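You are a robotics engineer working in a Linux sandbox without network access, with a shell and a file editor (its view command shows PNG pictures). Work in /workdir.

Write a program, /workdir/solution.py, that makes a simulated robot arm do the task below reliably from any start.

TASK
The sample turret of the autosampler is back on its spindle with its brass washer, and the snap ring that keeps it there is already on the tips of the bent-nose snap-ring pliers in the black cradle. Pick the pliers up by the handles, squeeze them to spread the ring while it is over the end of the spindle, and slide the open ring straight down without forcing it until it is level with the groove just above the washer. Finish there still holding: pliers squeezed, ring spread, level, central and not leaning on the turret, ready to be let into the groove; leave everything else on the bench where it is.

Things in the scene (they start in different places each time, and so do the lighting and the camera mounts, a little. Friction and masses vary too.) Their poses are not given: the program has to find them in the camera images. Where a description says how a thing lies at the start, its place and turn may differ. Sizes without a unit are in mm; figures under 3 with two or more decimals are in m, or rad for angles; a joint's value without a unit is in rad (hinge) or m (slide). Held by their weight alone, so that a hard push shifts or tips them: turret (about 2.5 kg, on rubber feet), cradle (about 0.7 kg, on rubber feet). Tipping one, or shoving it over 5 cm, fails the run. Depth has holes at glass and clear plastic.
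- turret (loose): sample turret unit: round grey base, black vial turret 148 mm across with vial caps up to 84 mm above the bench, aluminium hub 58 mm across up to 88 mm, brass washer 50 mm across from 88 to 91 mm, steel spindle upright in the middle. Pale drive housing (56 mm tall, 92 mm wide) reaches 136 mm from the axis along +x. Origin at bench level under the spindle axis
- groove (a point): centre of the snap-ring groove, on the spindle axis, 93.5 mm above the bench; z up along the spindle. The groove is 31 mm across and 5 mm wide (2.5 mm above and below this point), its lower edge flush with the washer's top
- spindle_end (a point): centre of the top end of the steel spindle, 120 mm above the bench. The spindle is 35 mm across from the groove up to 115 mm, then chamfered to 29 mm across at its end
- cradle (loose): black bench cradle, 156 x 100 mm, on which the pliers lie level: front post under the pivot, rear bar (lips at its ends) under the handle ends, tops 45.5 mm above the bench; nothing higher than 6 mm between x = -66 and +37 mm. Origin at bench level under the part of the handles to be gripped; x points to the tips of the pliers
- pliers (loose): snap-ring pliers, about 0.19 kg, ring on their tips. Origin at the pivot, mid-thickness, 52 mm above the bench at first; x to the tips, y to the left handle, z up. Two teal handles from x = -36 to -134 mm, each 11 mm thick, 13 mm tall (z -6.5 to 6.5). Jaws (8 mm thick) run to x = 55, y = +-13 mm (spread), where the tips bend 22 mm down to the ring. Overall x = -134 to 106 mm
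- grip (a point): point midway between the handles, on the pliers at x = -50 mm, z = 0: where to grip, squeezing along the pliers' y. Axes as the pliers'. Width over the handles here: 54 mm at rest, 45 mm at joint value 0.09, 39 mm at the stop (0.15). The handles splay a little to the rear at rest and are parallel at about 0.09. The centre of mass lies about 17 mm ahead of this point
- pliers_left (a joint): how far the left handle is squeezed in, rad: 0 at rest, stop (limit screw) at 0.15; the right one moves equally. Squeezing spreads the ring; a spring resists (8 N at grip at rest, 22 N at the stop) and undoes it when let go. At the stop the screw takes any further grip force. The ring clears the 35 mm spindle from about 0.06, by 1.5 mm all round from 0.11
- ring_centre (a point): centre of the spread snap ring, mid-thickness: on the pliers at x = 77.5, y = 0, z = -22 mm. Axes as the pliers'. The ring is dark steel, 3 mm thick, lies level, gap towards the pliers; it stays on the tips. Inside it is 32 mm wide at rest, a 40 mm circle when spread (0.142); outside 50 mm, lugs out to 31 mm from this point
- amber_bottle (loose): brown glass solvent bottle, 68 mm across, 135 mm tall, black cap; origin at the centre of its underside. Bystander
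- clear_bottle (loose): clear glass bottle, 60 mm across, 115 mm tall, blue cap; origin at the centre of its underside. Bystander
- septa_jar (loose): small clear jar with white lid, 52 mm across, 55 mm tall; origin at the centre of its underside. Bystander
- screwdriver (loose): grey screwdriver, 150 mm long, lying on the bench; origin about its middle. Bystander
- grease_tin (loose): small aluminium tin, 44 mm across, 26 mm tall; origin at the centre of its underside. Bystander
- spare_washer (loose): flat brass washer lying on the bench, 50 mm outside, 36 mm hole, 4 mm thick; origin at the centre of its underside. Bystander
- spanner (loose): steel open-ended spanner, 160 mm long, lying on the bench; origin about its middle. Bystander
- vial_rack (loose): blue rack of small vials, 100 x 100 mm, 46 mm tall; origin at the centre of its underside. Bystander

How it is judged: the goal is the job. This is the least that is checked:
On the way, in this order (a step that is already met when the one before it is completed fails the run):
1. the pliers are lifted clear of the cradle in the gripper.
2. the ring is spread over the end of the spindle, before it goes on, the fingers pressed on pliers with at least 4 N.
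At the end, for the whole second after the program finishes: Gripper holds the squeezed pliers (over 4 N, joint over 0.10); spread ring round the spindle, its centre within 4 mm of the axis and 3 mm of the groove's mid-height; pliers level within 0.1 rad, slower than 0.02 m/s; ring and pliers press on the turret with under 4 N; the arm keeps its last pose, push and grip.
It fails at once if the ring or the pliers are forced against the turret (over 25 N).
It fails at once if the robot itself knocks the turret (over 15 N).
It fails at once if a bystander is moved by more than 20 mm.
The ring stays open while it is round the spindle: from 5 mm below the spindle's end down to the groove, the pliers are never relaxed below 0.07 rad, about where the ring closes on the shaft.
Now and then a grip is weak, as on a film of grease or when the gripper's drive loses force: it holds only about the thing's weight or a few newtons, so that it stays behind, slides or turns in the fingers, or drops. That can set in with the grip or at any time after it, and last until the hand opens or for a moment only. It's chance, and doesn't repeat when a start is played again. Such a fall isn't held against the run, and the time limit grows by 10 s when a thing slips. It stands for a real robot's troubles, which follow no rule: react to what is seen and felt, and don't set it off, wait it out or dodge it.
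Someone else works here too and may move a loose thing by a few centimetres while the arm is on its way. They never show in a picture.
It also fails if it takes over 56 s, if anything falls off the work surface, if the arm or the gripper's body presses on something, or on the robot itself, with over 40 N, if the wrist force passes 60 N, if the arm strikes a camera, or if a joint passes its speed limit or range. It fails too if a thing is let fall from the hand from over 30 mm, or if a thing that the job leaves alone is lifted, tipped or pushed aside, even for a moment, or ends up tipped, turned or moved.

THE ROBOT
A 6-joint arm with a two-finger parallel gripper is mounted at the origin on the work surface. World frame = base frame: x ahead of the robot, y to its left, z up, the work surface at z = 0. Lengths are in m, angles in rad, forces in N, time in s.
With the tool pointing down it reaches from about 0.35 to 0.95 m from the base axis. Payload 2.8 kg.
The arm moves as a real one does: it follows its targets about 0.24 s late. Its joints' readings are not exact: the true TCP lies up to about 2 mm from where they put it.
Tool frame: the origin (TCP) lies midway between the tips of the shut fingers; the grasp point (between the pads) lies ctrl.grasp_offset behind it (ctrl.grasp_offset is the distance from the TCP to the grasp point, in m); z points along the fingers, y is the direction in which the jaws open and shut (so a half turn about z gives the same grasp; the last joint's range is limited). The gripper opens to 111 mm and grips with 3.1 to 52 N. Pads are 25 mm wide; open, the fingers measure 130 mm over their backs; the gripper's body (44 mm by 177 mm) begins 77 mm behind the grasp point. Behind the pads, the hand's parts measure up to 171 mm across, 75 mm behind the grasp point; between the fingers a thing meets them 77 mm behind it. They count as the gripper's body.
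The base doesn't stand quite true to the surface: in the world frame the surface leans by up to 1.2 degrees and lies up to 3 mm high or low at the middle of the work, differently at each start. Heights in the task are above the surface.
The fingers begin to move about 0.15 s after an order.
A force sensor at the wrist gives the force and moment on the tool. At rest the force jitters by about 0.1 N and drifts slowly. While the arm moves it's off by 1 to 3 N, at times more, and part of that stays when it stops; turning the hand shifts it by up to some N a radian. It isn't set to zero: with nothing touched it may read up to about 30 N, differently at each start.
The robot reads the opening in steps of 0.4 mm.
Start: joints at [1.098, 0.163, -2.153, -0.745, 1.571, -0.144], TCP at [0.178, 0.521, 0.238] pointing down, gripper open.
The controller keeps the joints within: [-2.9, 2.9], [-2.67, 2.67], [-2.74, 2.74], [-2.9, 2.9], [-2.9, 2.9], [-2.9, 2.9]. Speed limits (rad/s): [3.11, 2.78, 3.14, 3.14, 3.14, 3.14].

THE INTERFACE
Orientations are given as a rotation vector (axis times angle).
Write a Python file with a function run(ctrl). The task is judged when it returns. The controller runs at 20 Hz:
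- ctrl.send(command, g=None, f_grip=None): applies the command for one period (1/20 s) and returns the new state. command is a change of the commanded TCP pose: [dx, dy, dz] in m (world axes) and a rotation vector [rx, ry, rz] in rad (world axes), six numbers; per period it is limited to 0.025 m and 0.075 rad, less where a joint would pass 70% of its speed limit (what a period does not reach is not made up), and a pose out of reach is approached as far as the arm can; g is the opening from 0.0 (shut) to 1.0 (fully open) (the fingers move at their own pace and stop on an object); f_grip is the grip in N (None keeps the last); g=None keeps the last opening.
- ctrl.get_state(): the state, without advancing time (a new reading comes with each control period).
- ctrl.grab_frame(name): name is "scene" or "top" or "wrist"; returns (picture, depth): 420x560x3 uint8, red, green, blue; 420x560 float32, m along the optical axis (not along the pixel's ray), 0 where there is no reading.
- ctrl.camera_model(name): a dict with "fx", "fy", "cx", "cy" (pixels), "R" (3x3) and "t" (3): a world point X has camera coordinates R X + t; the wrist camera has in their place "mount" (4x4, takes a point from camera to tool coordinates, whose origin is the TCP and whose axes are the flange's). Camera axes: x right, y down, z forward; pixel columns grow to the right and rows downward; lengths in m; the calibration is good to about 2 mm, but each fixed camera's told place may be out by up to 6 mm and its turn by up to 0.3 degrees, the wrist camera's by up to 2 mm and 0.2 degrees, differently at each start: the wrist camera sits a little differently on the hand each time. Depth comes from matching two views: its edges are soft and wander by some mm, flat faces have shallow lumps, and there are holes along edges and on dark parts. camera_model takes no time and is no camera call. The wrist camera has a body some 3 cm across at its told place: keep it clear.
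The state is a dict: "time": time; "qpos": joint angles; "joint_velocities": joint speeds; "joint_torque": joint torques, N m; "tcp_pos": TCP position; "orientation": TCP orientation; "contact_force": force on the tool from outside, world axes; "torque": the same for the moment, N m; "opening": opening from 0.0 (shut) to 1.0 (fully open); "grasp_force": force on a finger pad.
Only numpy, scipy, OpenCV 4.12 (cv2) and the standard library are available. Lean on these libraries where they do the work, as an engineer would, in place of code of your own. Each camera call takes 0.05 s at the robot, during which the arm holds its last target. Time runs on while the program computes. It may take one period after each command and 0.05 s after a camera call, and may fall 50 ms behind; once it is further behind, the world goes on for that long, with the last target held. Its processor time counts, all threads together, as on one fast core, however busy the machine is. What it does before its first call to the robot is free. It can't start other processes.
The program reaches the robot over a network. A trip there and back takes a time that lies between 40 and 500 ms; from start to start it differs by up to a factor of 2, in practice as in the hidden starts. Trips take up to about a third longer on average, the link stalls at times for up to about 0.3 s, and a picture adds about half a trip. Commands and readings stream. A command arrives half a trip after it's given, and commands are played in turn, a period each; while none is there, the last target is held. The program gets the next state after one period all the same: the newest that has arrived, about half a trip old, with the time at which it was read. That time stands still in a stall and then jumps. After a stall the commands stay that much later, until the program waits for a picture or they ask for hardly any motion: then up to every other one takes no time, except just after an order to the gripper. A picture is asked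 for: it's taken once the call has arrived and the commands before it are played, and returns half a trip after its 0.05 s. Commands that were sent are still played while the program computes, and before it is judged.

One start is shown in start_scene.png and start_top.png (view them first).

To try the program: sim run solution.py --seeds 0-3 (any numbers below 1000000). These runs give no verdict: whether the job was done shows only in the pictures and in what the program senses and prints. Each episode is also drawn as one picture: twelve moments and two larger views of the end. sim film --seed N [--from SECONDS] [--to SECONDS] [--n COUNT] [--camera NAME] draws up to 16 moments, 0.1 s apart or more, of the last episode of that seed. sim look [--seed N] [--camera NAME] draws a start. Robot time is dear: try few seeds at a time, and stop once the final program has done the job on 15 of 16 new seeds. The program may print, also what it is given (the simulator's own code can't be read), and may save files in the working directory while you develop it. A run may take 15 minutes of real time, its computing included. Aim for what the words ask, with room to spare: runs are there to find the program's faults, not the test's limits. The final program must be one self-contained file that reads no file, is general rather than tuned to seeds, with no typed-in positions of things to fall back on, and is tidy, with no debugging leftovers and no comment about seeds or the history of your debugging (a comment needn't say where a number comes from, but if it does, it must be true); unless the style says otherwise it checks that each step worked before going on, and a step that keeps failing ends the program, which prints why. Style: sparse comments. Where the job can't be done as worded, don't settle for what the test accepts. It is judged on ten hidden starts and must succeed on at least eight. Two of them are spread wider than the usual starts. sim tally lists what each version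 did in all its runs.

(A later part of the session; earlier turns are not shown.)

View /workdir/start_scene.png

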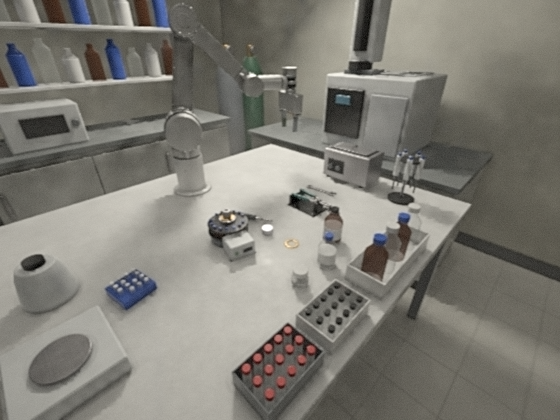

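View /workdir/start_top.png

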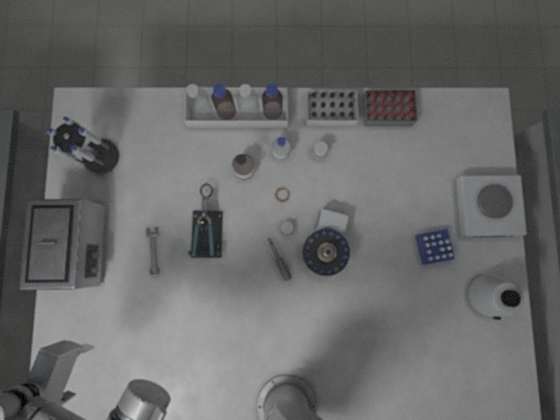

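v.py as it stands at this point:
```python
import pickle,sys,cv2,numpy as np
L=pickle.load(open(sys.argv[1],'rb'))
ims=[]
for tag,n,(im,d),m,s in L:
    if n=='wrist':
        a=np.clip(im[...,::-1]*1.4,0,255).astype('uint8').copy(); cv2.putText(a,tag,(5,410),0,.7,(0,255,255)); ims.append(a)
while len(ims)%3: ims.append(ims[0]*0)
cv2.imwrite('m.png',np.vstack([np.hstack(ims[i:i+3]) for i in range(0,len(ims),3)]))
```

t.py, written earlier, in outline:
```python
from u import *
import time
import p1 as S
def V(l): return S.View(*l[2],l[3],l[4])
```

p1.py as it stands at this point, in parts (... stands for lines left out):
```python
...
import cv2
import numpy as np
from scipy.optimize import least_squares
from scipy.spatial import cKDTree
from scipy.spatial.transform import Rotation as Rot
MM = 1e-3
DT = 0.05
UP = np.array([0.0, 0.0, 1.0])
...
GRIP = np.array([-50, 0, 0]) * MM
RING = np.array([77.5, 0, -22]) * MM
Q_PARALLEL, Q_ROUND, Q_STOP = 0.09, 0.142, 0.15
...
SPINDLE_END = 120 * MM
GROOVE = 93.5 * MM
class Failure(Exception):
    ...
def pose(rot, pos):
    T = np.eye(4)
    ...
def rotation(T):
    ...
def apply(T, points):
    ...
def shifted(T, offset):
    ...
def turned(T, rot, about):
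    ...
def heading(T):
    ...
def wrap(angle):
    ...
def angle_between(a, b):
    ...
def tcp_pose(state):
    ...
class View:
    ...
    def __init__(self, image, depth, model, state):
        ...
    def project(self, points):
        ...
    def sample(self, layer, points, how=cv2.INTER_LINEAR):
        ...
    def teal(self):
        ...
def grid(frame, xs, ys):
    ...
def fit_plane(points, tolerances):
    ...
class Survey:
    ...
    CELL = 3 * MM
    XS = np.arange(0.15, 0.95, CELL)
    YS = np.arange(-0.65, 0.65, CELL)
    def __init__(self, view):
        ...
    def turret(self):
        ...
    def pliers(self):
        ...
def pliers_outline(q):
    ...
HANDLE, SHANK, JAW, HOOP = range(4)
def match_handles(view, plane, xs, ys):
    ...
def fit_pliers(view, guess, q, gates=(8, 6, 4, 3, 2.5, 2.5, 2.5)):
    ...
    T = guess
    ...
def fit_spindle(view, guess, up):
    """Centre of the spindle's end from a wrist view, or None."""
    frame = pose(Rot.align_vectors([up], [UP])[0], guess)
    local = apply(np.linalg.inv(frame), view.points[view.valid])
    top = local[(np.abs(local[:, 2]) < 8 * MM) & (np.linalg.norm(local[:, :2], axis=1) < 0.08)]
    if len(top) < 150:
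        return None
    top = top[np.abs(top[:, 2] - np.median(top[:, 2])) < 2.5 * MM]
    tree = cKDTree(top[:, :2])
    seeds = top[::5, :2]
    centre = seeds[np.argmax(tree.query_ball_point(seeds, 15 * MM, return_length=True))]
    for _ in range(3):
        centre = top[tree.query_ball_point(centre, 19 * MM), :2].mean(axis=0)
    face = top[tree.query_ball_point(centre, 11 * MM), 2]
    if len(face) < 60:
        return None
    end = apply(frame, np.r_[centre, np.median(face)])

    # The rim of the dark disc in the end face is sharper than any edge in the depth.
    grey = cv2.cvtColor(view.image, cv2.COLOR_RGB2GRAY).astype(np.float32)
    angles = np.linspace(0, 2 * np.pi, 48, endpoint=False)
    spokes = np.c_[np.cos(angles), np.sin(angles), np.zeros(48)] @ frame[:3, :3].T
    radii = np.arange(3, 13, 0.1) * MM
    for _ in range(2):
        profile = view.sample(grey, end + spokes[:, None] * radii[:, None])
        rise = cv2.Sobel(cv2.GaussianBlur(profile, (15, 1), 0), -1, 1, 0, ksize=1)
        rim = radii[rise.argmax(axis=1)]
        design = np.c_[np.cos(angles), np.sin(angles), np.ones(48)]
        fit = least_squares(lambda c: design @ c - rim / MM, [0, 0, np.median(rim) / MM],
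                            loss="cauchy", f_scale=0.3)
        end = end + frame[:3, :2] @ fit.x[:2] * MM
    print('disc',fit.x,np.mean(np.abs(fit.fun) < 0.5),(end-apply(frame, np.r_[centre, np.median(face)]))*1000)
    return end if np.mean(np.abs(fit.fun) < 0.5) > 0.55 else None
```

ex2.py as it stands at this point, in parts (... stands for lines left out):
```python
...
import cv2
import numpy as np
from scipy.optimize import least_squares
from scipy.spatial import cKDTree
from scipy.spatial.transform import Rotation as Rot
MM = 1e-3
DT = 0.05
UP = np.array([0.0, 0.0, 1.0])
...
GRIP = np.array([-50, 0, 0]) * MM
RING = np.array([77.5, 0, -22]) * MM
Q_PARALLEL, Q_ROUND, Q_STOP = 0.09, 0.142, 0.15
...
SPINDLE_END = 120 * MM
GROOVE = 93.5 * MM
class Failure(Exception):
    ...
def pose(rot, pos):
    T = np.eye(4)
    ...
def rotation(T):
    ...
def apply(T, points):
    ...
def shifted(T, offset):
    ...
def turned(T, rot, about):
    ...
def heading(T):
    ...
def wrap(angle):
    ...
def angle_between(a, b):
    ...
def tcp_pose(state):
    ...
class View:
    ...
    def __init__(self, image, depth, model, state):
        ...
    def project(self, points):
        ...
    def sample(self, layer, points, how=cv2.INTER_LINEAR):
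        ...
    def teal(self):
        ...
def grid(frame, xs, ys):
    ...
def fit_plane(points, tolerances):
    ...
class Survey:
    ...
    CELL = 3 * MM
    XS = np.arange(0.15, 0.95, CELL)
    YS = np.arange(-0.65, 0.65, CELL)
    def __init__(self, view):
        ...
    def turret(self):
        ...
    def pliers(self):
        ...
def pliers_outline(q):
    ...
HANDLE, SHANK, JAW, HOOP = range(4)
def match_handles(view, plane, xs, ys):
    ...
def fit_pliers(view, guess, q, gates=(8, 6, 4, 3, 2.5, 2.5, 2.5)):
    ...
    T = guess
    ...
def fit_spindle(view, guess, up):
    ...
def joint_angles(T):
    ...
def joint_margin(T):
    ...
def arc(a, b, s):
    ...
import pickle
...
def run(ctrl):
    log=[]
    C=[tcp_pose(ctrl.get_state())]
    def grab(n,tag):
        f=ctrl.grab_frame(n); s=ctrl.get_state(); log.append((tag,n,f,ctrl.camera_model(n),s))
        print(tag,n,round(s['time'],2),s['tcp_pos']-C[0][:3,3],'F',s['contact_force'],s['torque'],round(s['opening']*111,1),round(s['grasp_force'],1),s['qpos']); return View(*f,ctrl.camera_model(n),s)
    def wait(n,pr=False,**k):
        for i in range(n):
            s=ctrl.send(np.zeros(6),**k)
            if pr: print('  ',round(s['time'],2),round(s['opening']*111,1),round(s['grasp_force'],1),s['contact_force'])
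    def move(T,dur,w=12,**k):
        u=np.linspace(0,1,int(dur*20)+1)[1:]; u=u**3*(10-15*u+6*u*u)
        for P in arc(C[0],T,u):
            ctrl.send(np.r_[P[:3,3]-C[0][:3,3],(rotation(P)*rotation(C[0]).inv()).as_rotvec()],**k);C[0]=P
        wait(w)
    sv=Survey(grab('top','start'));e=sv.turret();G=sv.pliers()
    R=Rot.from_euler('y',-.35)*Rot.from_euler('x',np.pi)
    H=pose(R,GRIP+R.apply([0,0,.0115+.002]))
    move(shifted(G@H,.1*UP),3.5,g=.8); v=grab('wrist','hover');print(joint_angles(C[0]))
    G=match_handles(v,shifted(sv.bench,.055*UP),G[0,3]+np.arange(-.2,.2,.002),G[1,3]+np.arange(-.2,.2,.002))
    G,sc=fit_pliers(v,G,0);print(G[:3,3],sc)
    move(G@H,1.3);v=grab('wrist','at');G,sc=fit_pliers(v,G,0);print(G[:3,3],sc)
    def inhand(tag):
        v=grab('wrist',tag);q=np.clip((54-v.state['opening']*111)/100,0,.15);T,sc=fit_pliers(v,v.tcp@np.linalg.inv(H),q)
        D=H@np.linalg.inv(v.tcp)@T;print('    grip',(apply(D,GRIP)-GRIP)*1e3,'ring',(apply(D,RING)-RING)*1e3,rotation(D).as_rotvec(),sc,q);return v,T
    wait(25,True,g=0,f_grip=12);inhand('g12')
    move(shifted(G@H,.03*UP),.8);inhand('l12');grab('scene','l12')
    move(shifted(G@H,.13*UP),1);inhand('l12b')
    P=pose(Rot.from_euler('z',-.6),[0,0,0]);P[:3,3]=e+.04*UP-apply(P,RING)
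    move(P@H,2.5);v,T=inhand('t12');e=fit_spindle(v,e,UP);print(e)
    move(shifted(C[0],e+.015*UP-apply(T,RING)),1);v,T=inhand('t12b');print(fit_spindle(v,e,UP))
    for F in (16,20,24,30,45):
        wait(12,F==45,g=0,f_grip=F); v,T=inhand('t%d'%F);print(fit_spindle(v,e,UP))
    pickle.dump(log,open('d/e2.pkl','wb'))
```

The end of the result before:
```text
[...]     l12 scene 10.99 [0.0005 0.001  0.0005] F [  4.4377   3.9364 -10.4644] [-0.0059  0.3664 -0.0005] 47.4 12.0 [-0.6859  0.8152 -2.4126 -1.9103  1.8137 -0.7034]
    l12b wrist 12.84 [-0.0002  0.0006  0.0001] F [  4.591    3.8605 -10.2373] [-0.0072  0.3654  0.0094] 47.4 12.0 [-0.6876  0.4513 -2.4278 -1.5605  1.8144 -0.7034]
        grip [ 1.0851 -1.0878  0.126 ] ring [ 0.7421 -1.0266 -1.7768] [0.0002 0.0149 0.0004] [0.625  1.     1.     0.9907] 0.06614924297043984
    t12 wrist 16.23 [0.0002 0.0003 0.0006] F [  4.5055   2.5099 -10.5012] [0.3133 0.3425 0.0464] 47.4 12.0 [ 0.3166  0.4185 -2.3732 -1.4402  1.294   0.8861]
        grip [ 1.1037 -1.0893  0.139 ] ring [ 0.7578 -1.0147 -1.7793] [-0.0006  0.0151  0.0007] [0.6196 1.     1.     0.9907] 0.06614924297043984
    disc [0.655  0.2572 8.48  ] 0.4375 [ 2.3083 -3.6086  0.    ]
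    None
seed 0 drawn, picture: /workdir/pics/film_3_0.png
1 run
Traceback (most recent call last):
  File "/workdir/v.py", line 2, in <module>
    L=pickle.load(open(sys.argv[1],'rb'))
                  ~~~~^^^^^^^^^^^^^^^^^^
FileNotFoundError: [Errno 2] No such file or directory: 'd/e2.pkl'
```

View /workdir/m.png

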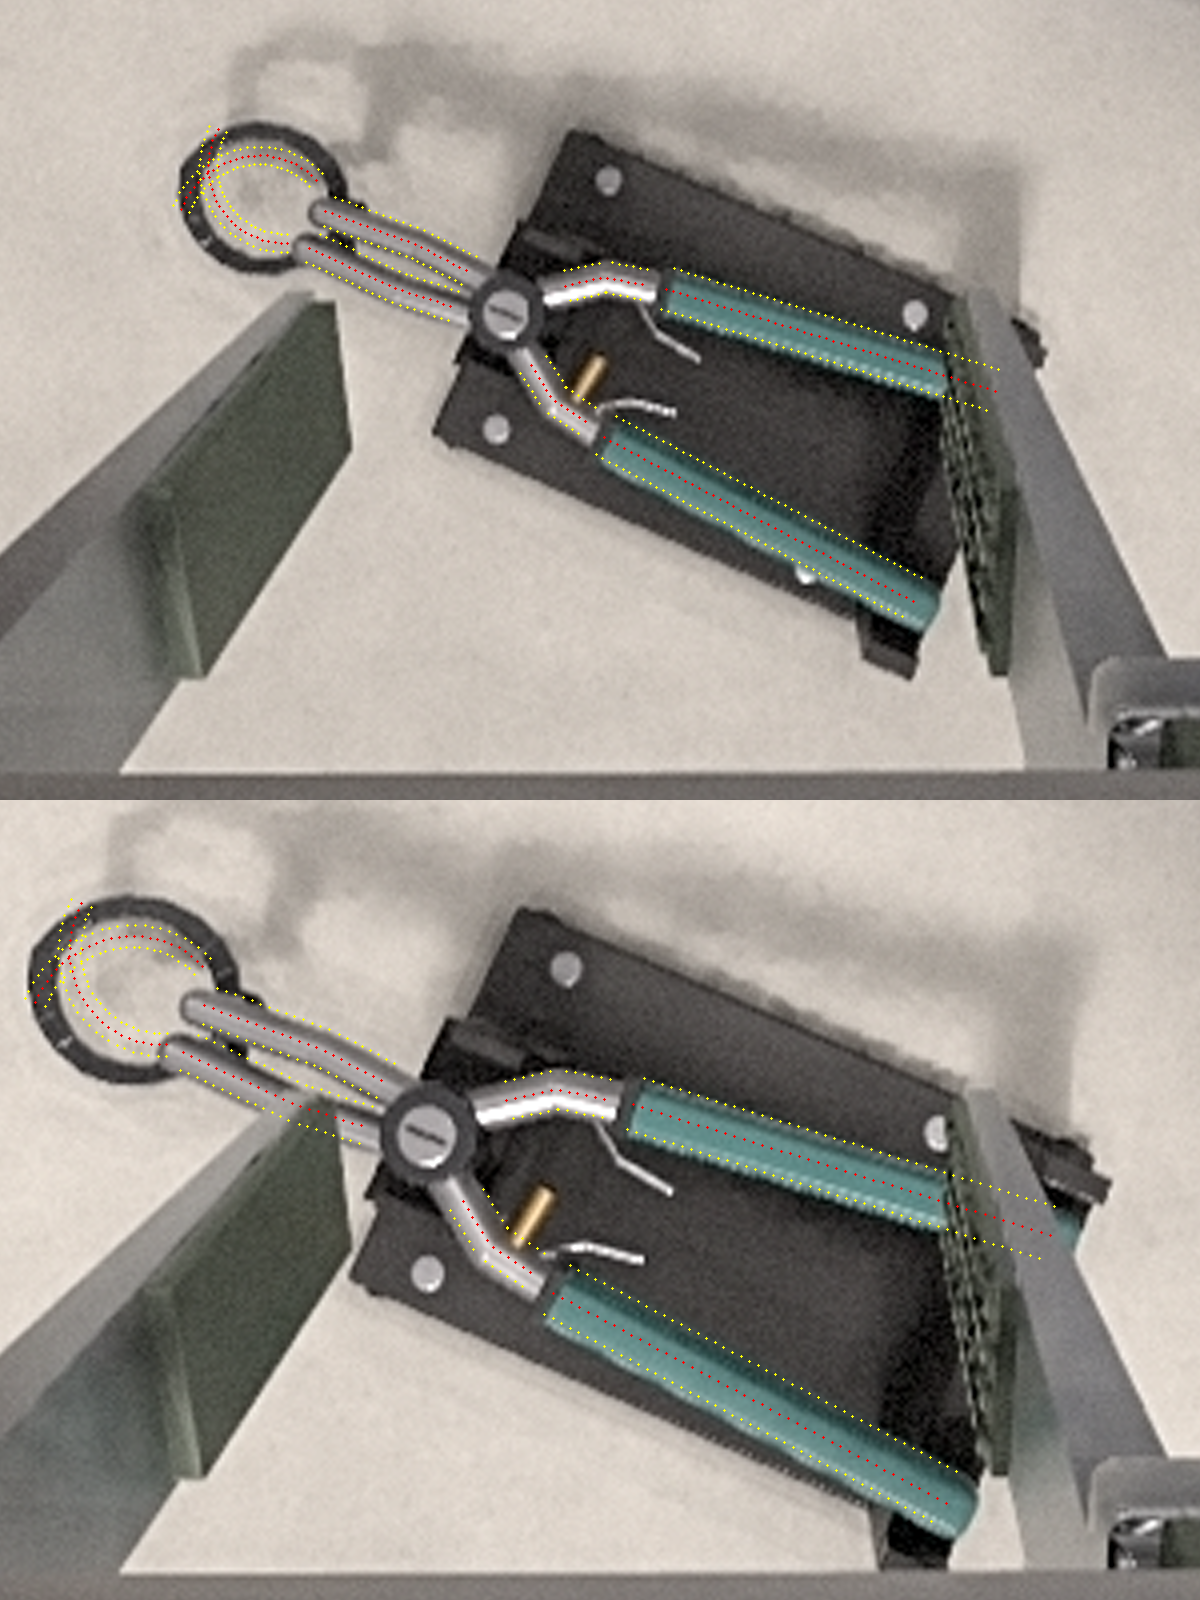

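```bash
cd /workdir; python3 - <<'E'
s=open('p1.py').read()
s=s.replace("return end if np.mean(np.abs(fit.fun) < 0.5) > 0.55 else None","return end")
open('p1.py','w').write(s)
s=open('ex2.py').read()
s=s.replace("return end if np.mean(np.abs(fit.fun) < 0.5) > 0.55 else None","return end")
s=s.replace("e+.04*UP-apply(P,RING)","e+.04*UP-apply(P,RING+[.024,0,0])").replace("e+.015*UP-apply(T,RING)","e+.012*UP-apply(T,RING)").replace("wait(25,True,g=0,f_grip=12)","wait(20,g=0,f_grip=11)")
s=s.replace("    pickle.dump(log,","""    e=fit_spindle(v,e,UP)
    move(shifted(C[0],e+.005*UP-apply(T,RING)),.6);v,T=inhand('a');e=fit_spindle(v,e,UP);print((e-apply(T,RING))*1e3)
    move(shifted(C[0],e-.012*UP-apply(T,RING)),1.5);v,T=inhand('b');e=fit_spindle(v,e,UP);print((e-apply(T,RING))*1e3)
    move(shifted(C[0],e-.026*UP-apply(T,RING)),1.5);v,T=inhand('c');e=fit_spindle(v,e,UP);print((e-apply(T,RING))*1e3)
    for i in range(6):
        move(shifted(C[0],-.0005*UP),.2,10);v,T=inhand('d%d'%i);e=fit_spindle(v,e,UP);print((e-apply(T,RING))*1e3)
    pickle.dump(log,""")
open('ex2.py','w').write(s)
E
sim run ex2.py --seeds 0; python3 v.py d/e2.pkl
```

View /workdir/m.png

```text
seed 0: ran (37.15 s, 2.61 s of it while the program computed)
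  peaks (forces smoothed over 0.04 s; joint_speed as a share of its limit): {'wrist_N': 2.49, 'joint_speed': 0.38}
  printed:
    start top 0.16 [-0. -0. -0.] F [ 2.7499  5.5987 -9.367 ] [ 0.1229 -0.1758 -0.0676] 110.8 0.0 [ 1.0976  0.1631 -2.1538 -0.7445  1.5708 -0.1444]
    hover wrist 5.03 [0.0002 0.0004 0.0006] F [ 4.5382  3.8635 -8.5439] [0.0089 0.2032 0.0176] 88.7 0.0 [-0.6878  0.5734 -2.4445 -1.6958  1.8232 -0.7412]
    [-0.6884  0.5743 -2.4439 -1.6947  1.8225 -0.7419]
    [ 0.5493 -0.2369  0.0517] [1. 1. 1. 1.]
    at wrist 7.38 [-0.0002 -0.0005  0.0008] F [ 4.6835  3.6155 -8.3728] [-0.0014  0.2049  0.0127] 88.7 0.0 [-0.688   0.9213 -2.3881 -1.9902  1.8138 -0.7021]
    [ 0.5492 -0.2374  0.0525] [0.625 1.    1.    1.   ]
    g12 wrist 8.69 [0.0002 0.0004 0.0006] F [ 3.6362  3.6008 -7.6544] [-0.0317  0.3493 -0.0354] 49.3 11.0 [-0.6861  0.9217 -2.3879 -1.9902  1.8135 -0.7021]
        grip [ 0.9733 -1.0668  0.2947] ring [ 0.9757 -1.1431  0.3087] [-0.0008 -0.0001 -0.0005] [0.6304 1.     1.     1.    ] 0.047042357606344606
    l12 wrist 10.41 [0.0003 0.0009 0.0004] F [  4.4041   3.6687 -10.3211] [-0.0136  0.3555  0.0137] 48.9 11.0 [-0.6861  0.8149 -2.4124 -1.9091  1.8135 -0.7021]
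        grip [ 1.0143 -1.0621  0.0164] ring [ 0.4042 -0.9913 -3.266 ] [-0.0006  0.0258  0.0007] [0.6264 1.     1.     0.9906] 0.05086373467916367
    l12 scene 10.69 [0.0004 0.0009 0.0005] F [  4.6146   3.7399 -10.1856] [0.0017 0.3752 0.0089] 48.9 11.0 [-0.6861  0.8147 -2.4125 -1.909   1.8135 -0.7021]
    l12b wrist 12.53 [-0.0003  0.0005  0.    ] F [  4.6679   4.3105 -10.2021] [-0.015   0.3704  0.0052] 48.9 11.0 [-0.6877  0.451  -2.4276 -1.5593  1.8144 -0.7027]
        grip [ 1.0337 -1.1245  0.0077] ring [ 0.4216 -0.9609 -3.2847] [-0.0003  0.0259  0.0013] [0.6264 1.     1.     0.9906] 0.05086373467916367
    t12 wrist 15.91 [0.0002 0.0003 0.0006] F [  4.4453   2.5528 -10.5838] [0.2974 0.3298 0.0395] 48.9 11.0 [ 0.3553  0.3969 -2.4051 -1.4396  1.2858  0.9256]
        grip [ 0.9403 -1.1568 -0.0054] ring [ 0.335  -0.9012 -3.2624] [0.0003 0.0256 0.002 ] [0.6264 1.     1.     0.9811] 0.05086373467916367
    disc [-0.0865 -0.0684  8.3779] 0.8958333333333334 [-3.3701 -0.3252  0.    ]
    [0.6133 0.1154 0.1244]
    t12b wrist 17.87 [0.0004 0.0005 0.0009] F [  4.2732   2.2572 -10.3644] [0.3059 0.344  0.0467] 48.9 11.0 [ 0.3196  0.51   -2.4036 -1.5619  1.2933  0.889 ]
        grip [ 0.9881 -1.175   0.0142] ring [ 0.3669 -0.9616 -3.3228] [-0.0015  0.0262  0.002 ] [0.6264 1.     1.     0.9906] 0.05086373467916367
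    disc [-0.0554 -0.0036  8.4366] 0.7916666666666666 [-2.0832  0.8475  0.    ]
    [0.6132 0.1155 0.1244]
    t16 wrist 18.82 [0.0004 0.0005 0.0008] F [  4.249    2.4535 -10.4323] [0.3032 0.3383 0.0489] 45.1 16.0 [ 0.3195  0.5102 -2.4036 -1.5619  1.2934  0.8889]
        grip [ 1.6387 -1.0779  0.1409] ring [ 1.2728 -1.0265 -1.8832] [-0.0007  0.0159  0.0005] [0.6304 1.     1.     0.9818] 0.089077505407354
    disc [-0.0107 -0.0364  8.3395] 0.7708333333333334 [-1.7192 -0.5112  0.    ]
    [0.6133 0.1155 0.1247]
    t20 wrist 19.76 [0.0004 0.0005 0.0008] F [  4.4367   2.4053 -10.7567] [0.2991 0.3377 0.0273] 43.9 20.0 [ 0.3196  0.5102 -2.4036 -1.5619  1.2934  0.889 ]
        grip [ 1.6819 -1.1401  0.1196] ring [ 1.3033 -0.9459 -1.9712] [-0.0029  0.0164  0.0021] [0.625  1.     1.     0.9727] 0.10054163662581111
    disc [-0.0839 -0.0363  8.3644] 0.7916666666666666 [-1.5435 -1.1299  0.    ]
    [0.6133 0.1155 0.1247]
    t24 wrist 20.68 [0.0004 0.0005 0.0008] F [  4.4335   2.3817 -10.4928] [0.2983 0.3375 0.038 ] 41.3 24.0 [ 0.3196  0.5102 -2.4036 -1.5619  1.2935  0.889 ]
        grip [ 1.8352 -1.1185  0.1608] ring [ 1.3939 -1.0058 -2.259 ] [-0.0034  0.019   0.0015] [0.6264 1.     1.     0.9636] 0.12729127613554433
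    disc [-0.0751 -0.0559  8.4113] 0.8333333333333334 [-1.2516 -1.7868  0.    ]
    [0.6132 0.1155 0.1246]
    t30 wrist 21.58 [0.0004 0.0005 0.0007] F [  4.2992   2.4197 -10.6042] [0.313  0.3353 0.053 ] 39.4 30.0 [ 0.3195  0.5102 -2.4036 -1.5619  1.2934  0.889 ]
        grip [ 1.7659 -1.143   0.1886] ring [ 1.3065 -0.9531 -2.3246] [-0.0017  0.0197  0.0018] [0.6196 1.     1.     0.9545] 0.14639816149963955
    disc [-0.0045 -0.0695  8.3766] 0.875 [-0.7943 -2.0499  0.    ]
    [0.6132 0.1155 0.1247]
       21.73 39.4 30.0 [  4.5148   2.4005 -10.264 ]
       21.77 39.4 30.0 [  4.3634   2.2927 -10.5211]
       21.81 38.6 44.9 [  4.2877   2.383  -10.4988]
       21.87 38.6 44.9 [  4.5563   2.4384 -10.2373]
       21.93 38.6 44.9 [  4.2966   2.4872 -10.4755]
       21.97 38.6 44.9 [  4.5261   2.3582 -10.3247]
       22.02 38.6 44.9 [  4.4973   2.3908 -10.4656]
       22.07 38.6 44.9 [  4.6469   2.4044 -10.2451]
       22.12 38.6 44.9 [  4.3127   2.4093 -10.3795]
       22.15 38.6 44.9 [  4.1095   2.5907 -10.53  ]
       22.15 38.6 44.9 [  4.1095   2.5907 -10.53  ]
       22.15 38.6 44.9 [  4.1095   2.5907 -10.53  ]
    t45 wrist 22.6 [0.0004 0.0005 0.0008] F [  4.3663   2.5971 -10.4589] [0.2974 0.3454 0.0442] 38.6 44.9 [ 0.3195  0.5101 -2.4036 -1.5619  1.2934  0.889 ]
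        grip [ 1.9315 -1.1641  0.1548] ring [ 1.4962 -1.0059 -2.2335] [-0.0036  0.0188  0.0019] [0.6196 1.     1.     0.9545] 0.15
    disc [-0.0404 -0.0452  8.3958] 0.875 [-0.7565 -2.2761  0.    ]
    [0.6132 0.1155 0.1247]
    disc [-0.0404 -0.0452  8.3958] 0.875 [-0.7565 -2.2761  0.    ]
    a wrist 24.35 [ 0.0005 -0.0005  0.0006] F [  4.6601   2.363  -10.4765] [0.2927 0.3375 0.0624] 38.6 44.9 [ 0.3195  0.5369 -2.4078 -1.592   1.2935  0.8906]
        grip [ 2.012  -1.1716  0.1605] ring [ 1.5769 -0.9868 -2.2265] [-0.0038  0.0188  0.0021] [0.6196 1.     1.     0.9545] 0.15
    disc [ 0.0073 -0.0127  8.4027] 1.0 [ 0.3017 -1.1777  0.    ]
    [-0.2761  0.9982 -4.9421]
    b wrist 26.78 [-0.0002  0.0001  0.0004] F [  4.5527   1.9058 -10.138 ] [0.3054 0.3294 0.0366] 38.6 44.9 [ 0.3235  0.5965 -2.409  -1.6514  1.2919  0.8934]
        grip [ 2.2884 -1.0847  0.1639] ring [ 1.8765 -0.902  -2.1019] [-0.0014  0.0178  0.0017] [0.6304 1.     1.     0.9545] 0.15
    disc [ 0.0053 -0.0303  8.4177] 1.0 [ 1.5235 -0.5445  0.    ]
    [ 0.4466 -0.7691 12.3879]
    c wrist 29.24 [-0.0001  0.0013  0.0006] F [  4.503    2.3373 -10.2038] [0.2991 0.3239 0.0509] 38.6 44.9 [ 0.3235  0.6454 -2.4066 -1.6992  1.2927  0.8911]
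        grip [ 2.613  -1.1655  0.1425] ring [ 2.2023 -1.0561 -2.1175] [-0.0072  0.0178  0.0022] [0.6304 1.     1.     0.5364] 0.15
    disc [0.031  0.0207 8.419 ] 1.0 [ 1.3786 -0.7643  0.    ]
    [-0.4447 -0.9272 25.7457]
    d0 wrist 30.38 [0.0002 0.0003 0.0006] F [  4.3601   2.5023 -10.6264] [0.3066 0.3286 0.044 ] 38.6 44.9 [ 0.3216  0.6472 -2.4066 -1.701   1.2927  0.8911]
        grip [ 2.4095 -1.131   0.153 ] ring [ 1.9971 -0.8479 -2.1141] [-0.0017  0.0178  0.0025] [0.6304 1.     1.     0.5364] 0.15
    disc [ 0.0142 -0.0059  8.4275] 1.0 [ 1.3939 -0.8425  0.    ]
    [-0.5673 -0.0389 26.2597]
    d1 wrist 31.41 [0.0001 0.0004 0.0004] F [  4.3317   2.5537 -10.0369] [0.2985 0.34   0.0417] 38.6 44.9 [ 0.3216  0.6493 -2.4066 -1.7027  1.2935  0.891 ]
        grip [ 2.629  -1.1661  0.169 ] ring [ 2.2072 -0.8662 -2.1477] [-0.0024  0.0182  0.0028] [0.625  1.     1.     0.5182] 0.15
    disc [-0.0085  0.0116  8.4353] 1.0 [ 1.6162 -0.9357  0.    ]
    [-0.6165 -0.0312 27.1651]
    d2 wrist 32.45 [0.0006 0.0006 0.0007] F [  4.5063   2.303  -10.4493] [0.2928 0.3389 0.0449] 38.6 44.9 [ 0.3216  0.6512 -2.4054 -1.7045  1.2934  0.8911]
        grip [ 2.7351 -1.1432  0.156 ] ring [ 2.3305 -0.9696 -2.0718] [-0.0023  0.0175  0.0018] [0.625  1.     1.     0.5364] 0.15
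    disc [-0.0016  0.0262  8.4487] 1.0 [ 1.6845 -0.697   0.    ]
    [-1.2151 -0.011  27.1914]
    d3 wrist 33.49 [0.0006 0.0004 0.0007] F [ 4.4097  2.5253 -9.9353] [0.2828 0.3023 0.0278] 38.6 44.9 [ 0.3215  0.653  -2.4054 -1.7062  1.2926  0.8911]
        grip [ 2.214  -1.1236  0.1469] ring [ 1.8856 -0.9626 -1.6772] [-0.0024  0.0143  0.0017] [0.6196 1.     1.     0.5182] 0.15
    disc [ 0.002  -0.0059  8.4348] 1.0 [ 1.5602 -0.6731  0.    ]
    [-0.8527 -0.0954 27.1927]
    d4 wrist 34.61 [0.0006 0.0004 0.0007] F [ 4.5413  2.3221 -9.8723] [0.2821 0.2429 0.0602] 38.6 44.9 [ 0.3216  0.6548 -2.4054 -1.7079  1.2926  0.891 ]
        grip [ 2.5416 -1.1094  0.1097] ring [ 2.3081 -0.969  -1.2025] [-0.0039  0.0103  0.0018] [0.625  1.     1.     0.5182] 0.15
    disc [ 0.0333 -0.004   8.4583] 1.0 [ 1.6983 -0.8782  0.    ]
    [-1.1419  0.1507 27.2731]
    d5 wrist 35.63 [-0.0001  0.0001  0.0003] F [ 4.5729  2.1496 -9.416 ] [0.2416 0.1634 0.0706] 38.6 44.9 [ 0.3216  0.6566 -2.4066 -1.7096  1.2926  0.891 ]
        grip [ 2.345  -1.1492  0.075 ] ring [ 2.301  -0.8869 -0.1767] [-0.0018  0.002   0.0024] [0.625  1.     1.     0.5273] 0.15
    disc [-0.0109  0.0187  8.4522] 1.0 [ 1.9949 -0.8448  0.    ]
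    [-0.5075  0.3187 27.2711]
seed 0 drawn, picture: /workdir/pics/film_4_0.png
1 run
```

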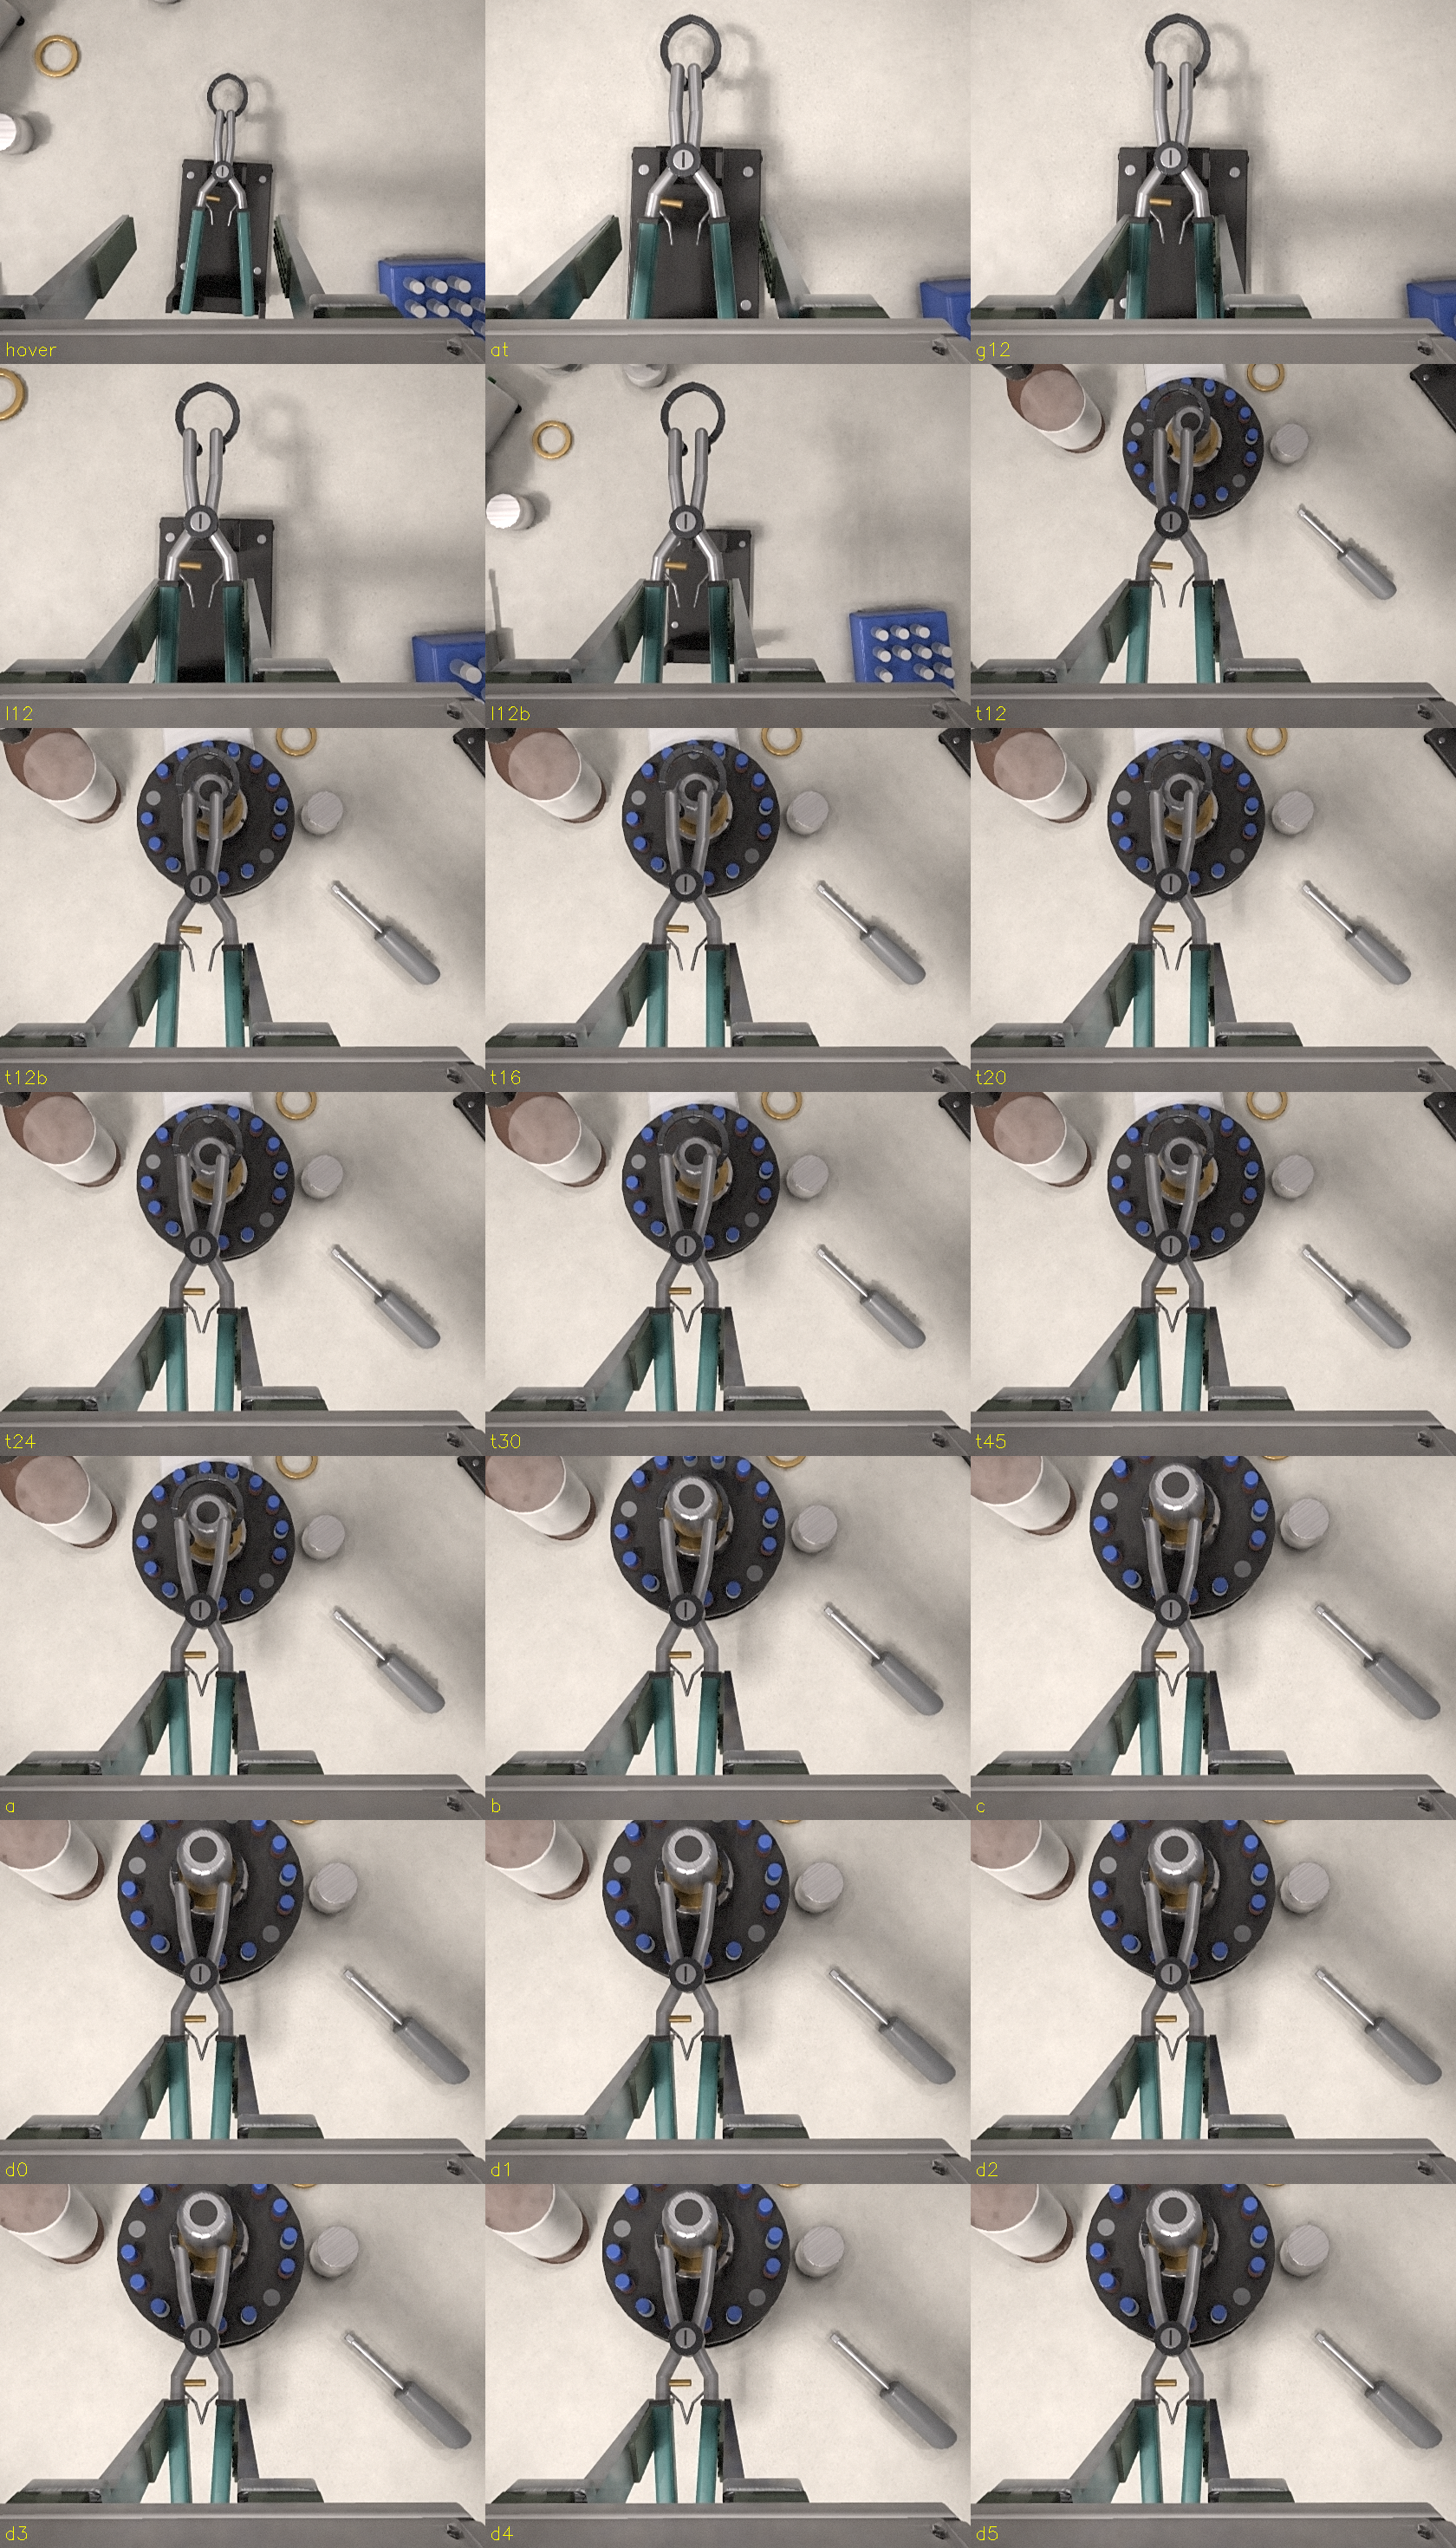

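```bash
cd /workdir; cat > t2.py <<'E'
from t import *
L=pickle.load(open('d/e2.pkl','rb'))
R=Rot.from_euler('y',-.35)*Rot.from_euler('x',np.pi);H=S.pose(R,S.GRIP+R.apply([0,0,.0135]))
o=[]
for l in L:
    if l[1]!='wrist' or l[0] in('hover',): continue
    v=V(l);q=np.clip((54-v.state['opening']*111)/100,0,.15);T,sc=S.fit_pliers(v,v.tcp@np.linalg.inv(H),q)
    P=S.apply(np.linalg.inv(T),v.points[v.valid]);z=np.median(P[(np.linalg.norm(P[:,:2],axis=1)<.005),2])
    grey=cv2.cvtColor(v.image,cv2.COLOR_RGB2GRAY).astype('f4')
    an=np.linspace(0,2*np.pi,48,endpoint=False);sp=np.c_[np.cos(an),np.sin(an),0*an]@T[:3,:3].T;rad=np.arange(2,10,.1)*1e-3;c=S.apply(T,np.array([0,0,z]))
    for _ in range(2):
        pr=v.sample(grey,c+sp[:,None]*rad[:,None]);ri=-cv2.Sobel(cv2.GaussianBlur(pr,(15,1),0),-1,1,0,ksize=1);rim=rad[ri.argmax(1)]*1e3
        D=np.c_[np.cos(an),np.sin(an),1+0*an];f=S.least_squares(lambda x:D@x-rim,[0,0,np.median(rim)],loss='cauchy',f_scale=.3);c=c+T[:3,:2]@f.x[:2]*1e-3
    print(l[0],S.apply(np.linalg.inv(T),c)*1e3,f.x[2],np.mean(abs(f.fun)<.5),S.apply(H@np.linalg.inv(v.tcp),c)*1e3)
    if l[0] in('l12b','t45','a','b'):
        T[:3,3]+=T[:3,:2]@S.apply(np.linalg.inv(T),c)[:2];o.append(draw(v,T,q,5)[0:1300,900:1400])
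cv2.imwrite('m.png',np.hstack(o))
E
python3 t2.py
```

View /workdir/m.png

```text
at [-1.9964  0.5655  7.9832] 5.8766860158678815 1.0 [-1.8758  0.5841  7.9352]
g12 [-1.7168  0.478   7.9414] 5.8886037157669815 1.0 [-0.7442 -0.6043  8.241 ]
l12 [-1.633   0.4361  7.9281] 5.895832223746086 1.0 [-0.4306 -0.5894  6.6937]
l12b [-1.646   0.4602  7.9536] 5.898414076739027 1.0 [-0.4233 -0.5974  6.7071]
t12 [-1.5218  0.415   7.8645] 5.993923773656215 1.0 [-0.3969 -0.6487  6.6155]
t12b [-1.5717  0.419   7.8493] 6.002274981109605 1.0 [-0.3953 -0.6502  6.5898]
t16 [-1.4493  0.4105  8.0425] 5.961451561720341 1.0 [ 0.3109 -0.6359  7.4104]
t20 [-1.2458  0.3799  7.924 ] 5.9810363518840255 1.0 [ 0.5587 -0.638   7.2407]
t24 [-0.7652  0.3834  7.9159] 5.993834375160504 1.0 [ 1.2109 -0.6359  7.1379]
t30 [-0.2279  0.4209  7.8031] 6.003557206820489 1.0 [ 1.6814 -0.6193  7.0067]
t45 [-0.4045  0.3984  7.9635] 6.001162421033338 1.0 [ 1.6668 -0.6441  7.1849]
a [-0.4637  0.3977  7.8969] 6.002483495976707 1.0 [ 1.6867 -0.6399  7.1255]
b [-0.7251  0.3332  7.8703] 5.9956663876173915 1.0 [ 1.6949 -0.6575  7.1554]
c [-1.0639  0.3532  7.8975] 6.000671124631799 1.0 [ 1.6806 -0.6525  7.167 ]
d0 [-0.8794  0.3095  8.0422] 5.9950029698335 1.0 [ 1.6645 -0.6836  7.3186]
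d1 [-1.0733  0.3639  7.8029] 6.016842934392866 1.0 [ 1.6883 -0.6483  7.0793]
d2 [-1.217   0.3953  7.8856] 6.004868314900797 1.0 [ 1.6478 -0.6439  7.1858]
d3 [-0.6849  0.3767  7.9253] 5.997215676429931 1.0 [ 1.6368 -0.6446  7.364 ]
d4 [-0.9847  0.3791  7.8303] 6.006713332007787 1.0 [ 1.6341 -0.6121  7.4331]
d5 [-0.8211  0.3687  7.9637] 5.99304970175657 1.0 [ 1.5385 -0.6505  7.9408]
```

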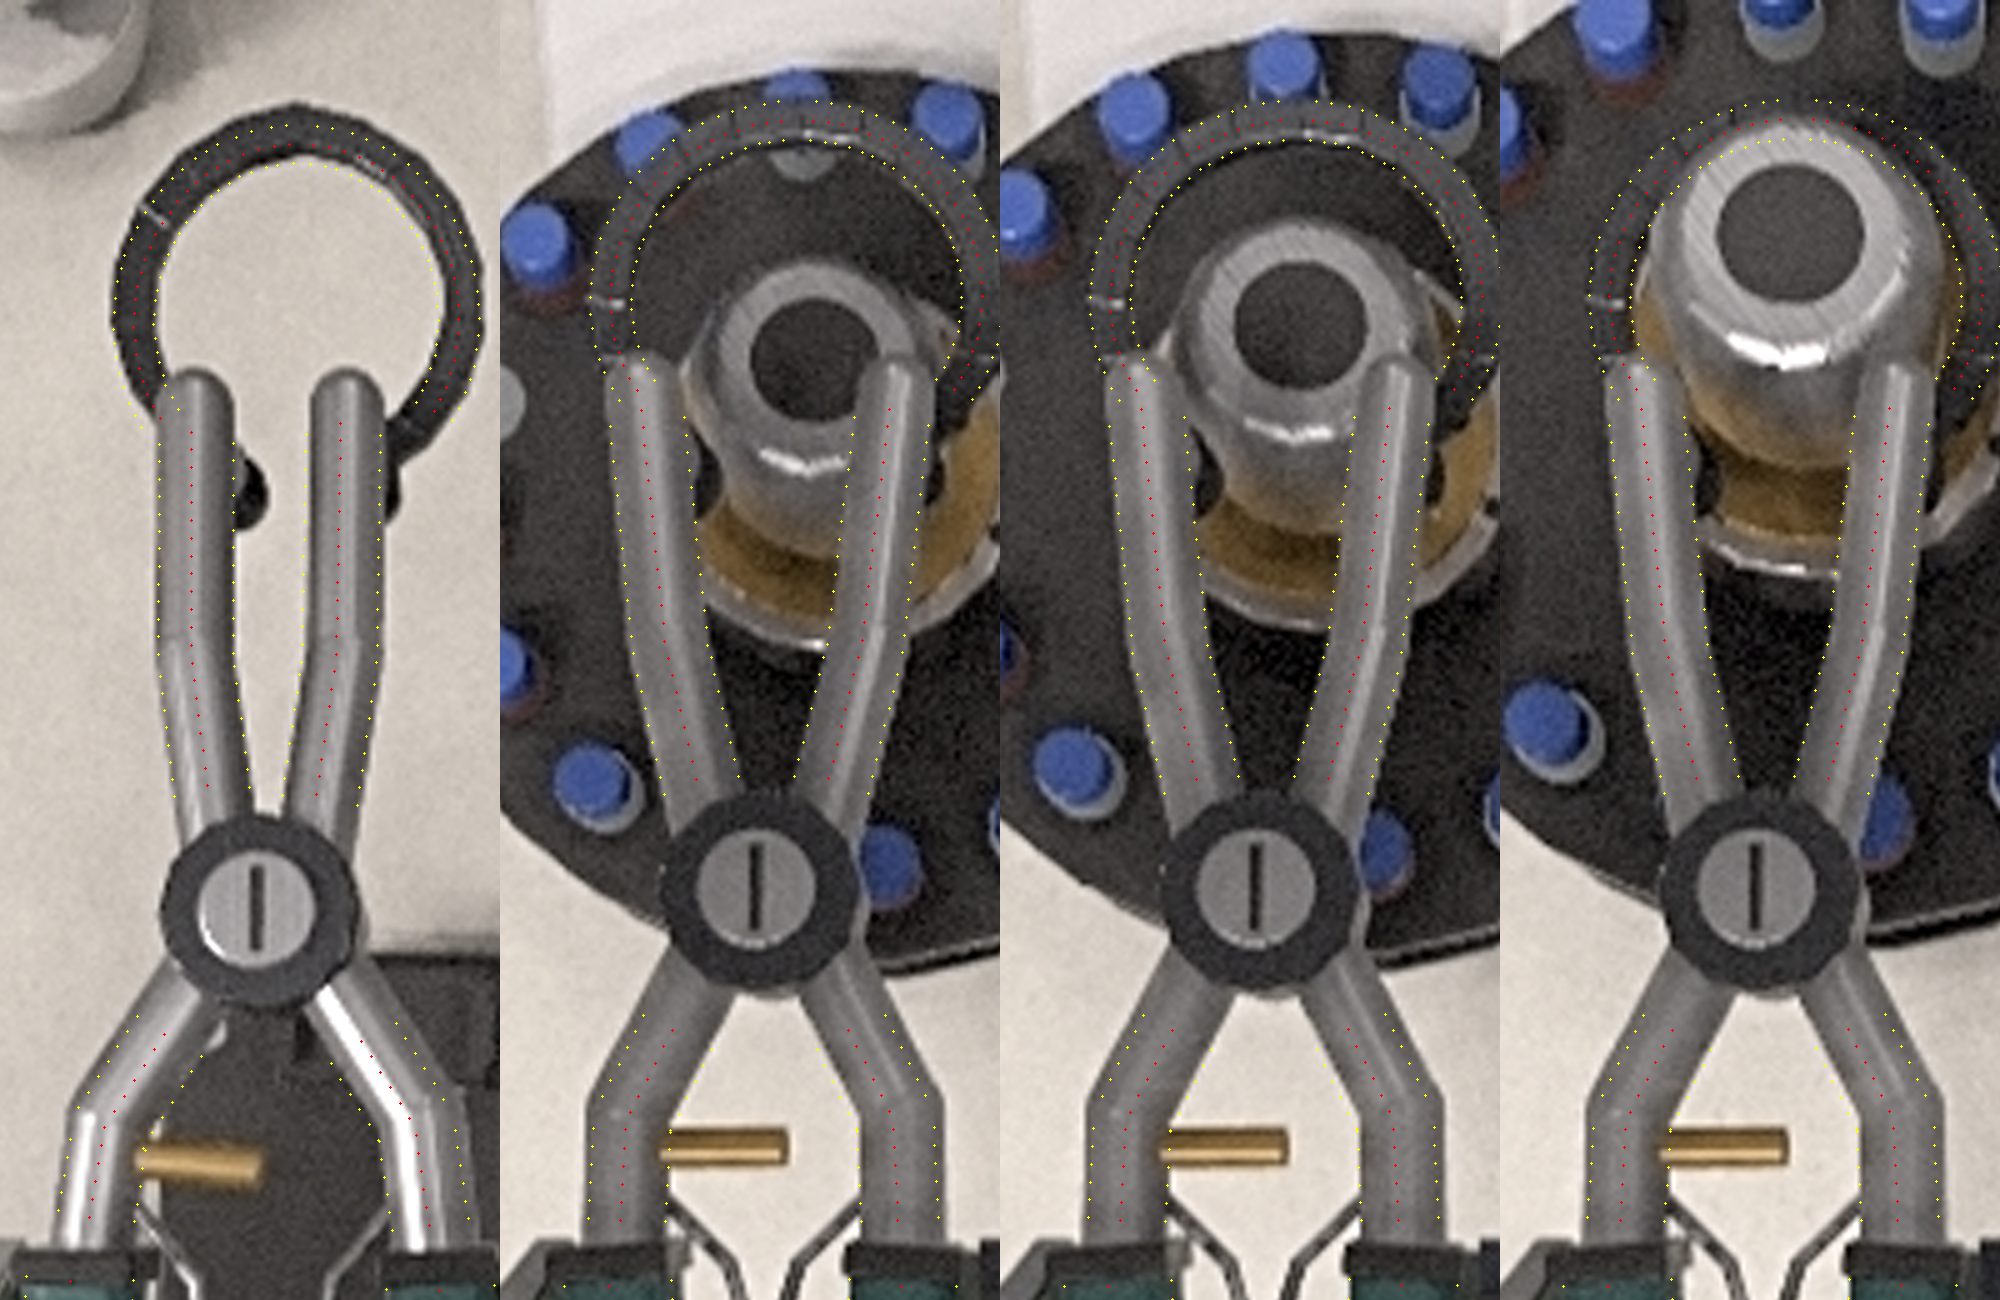

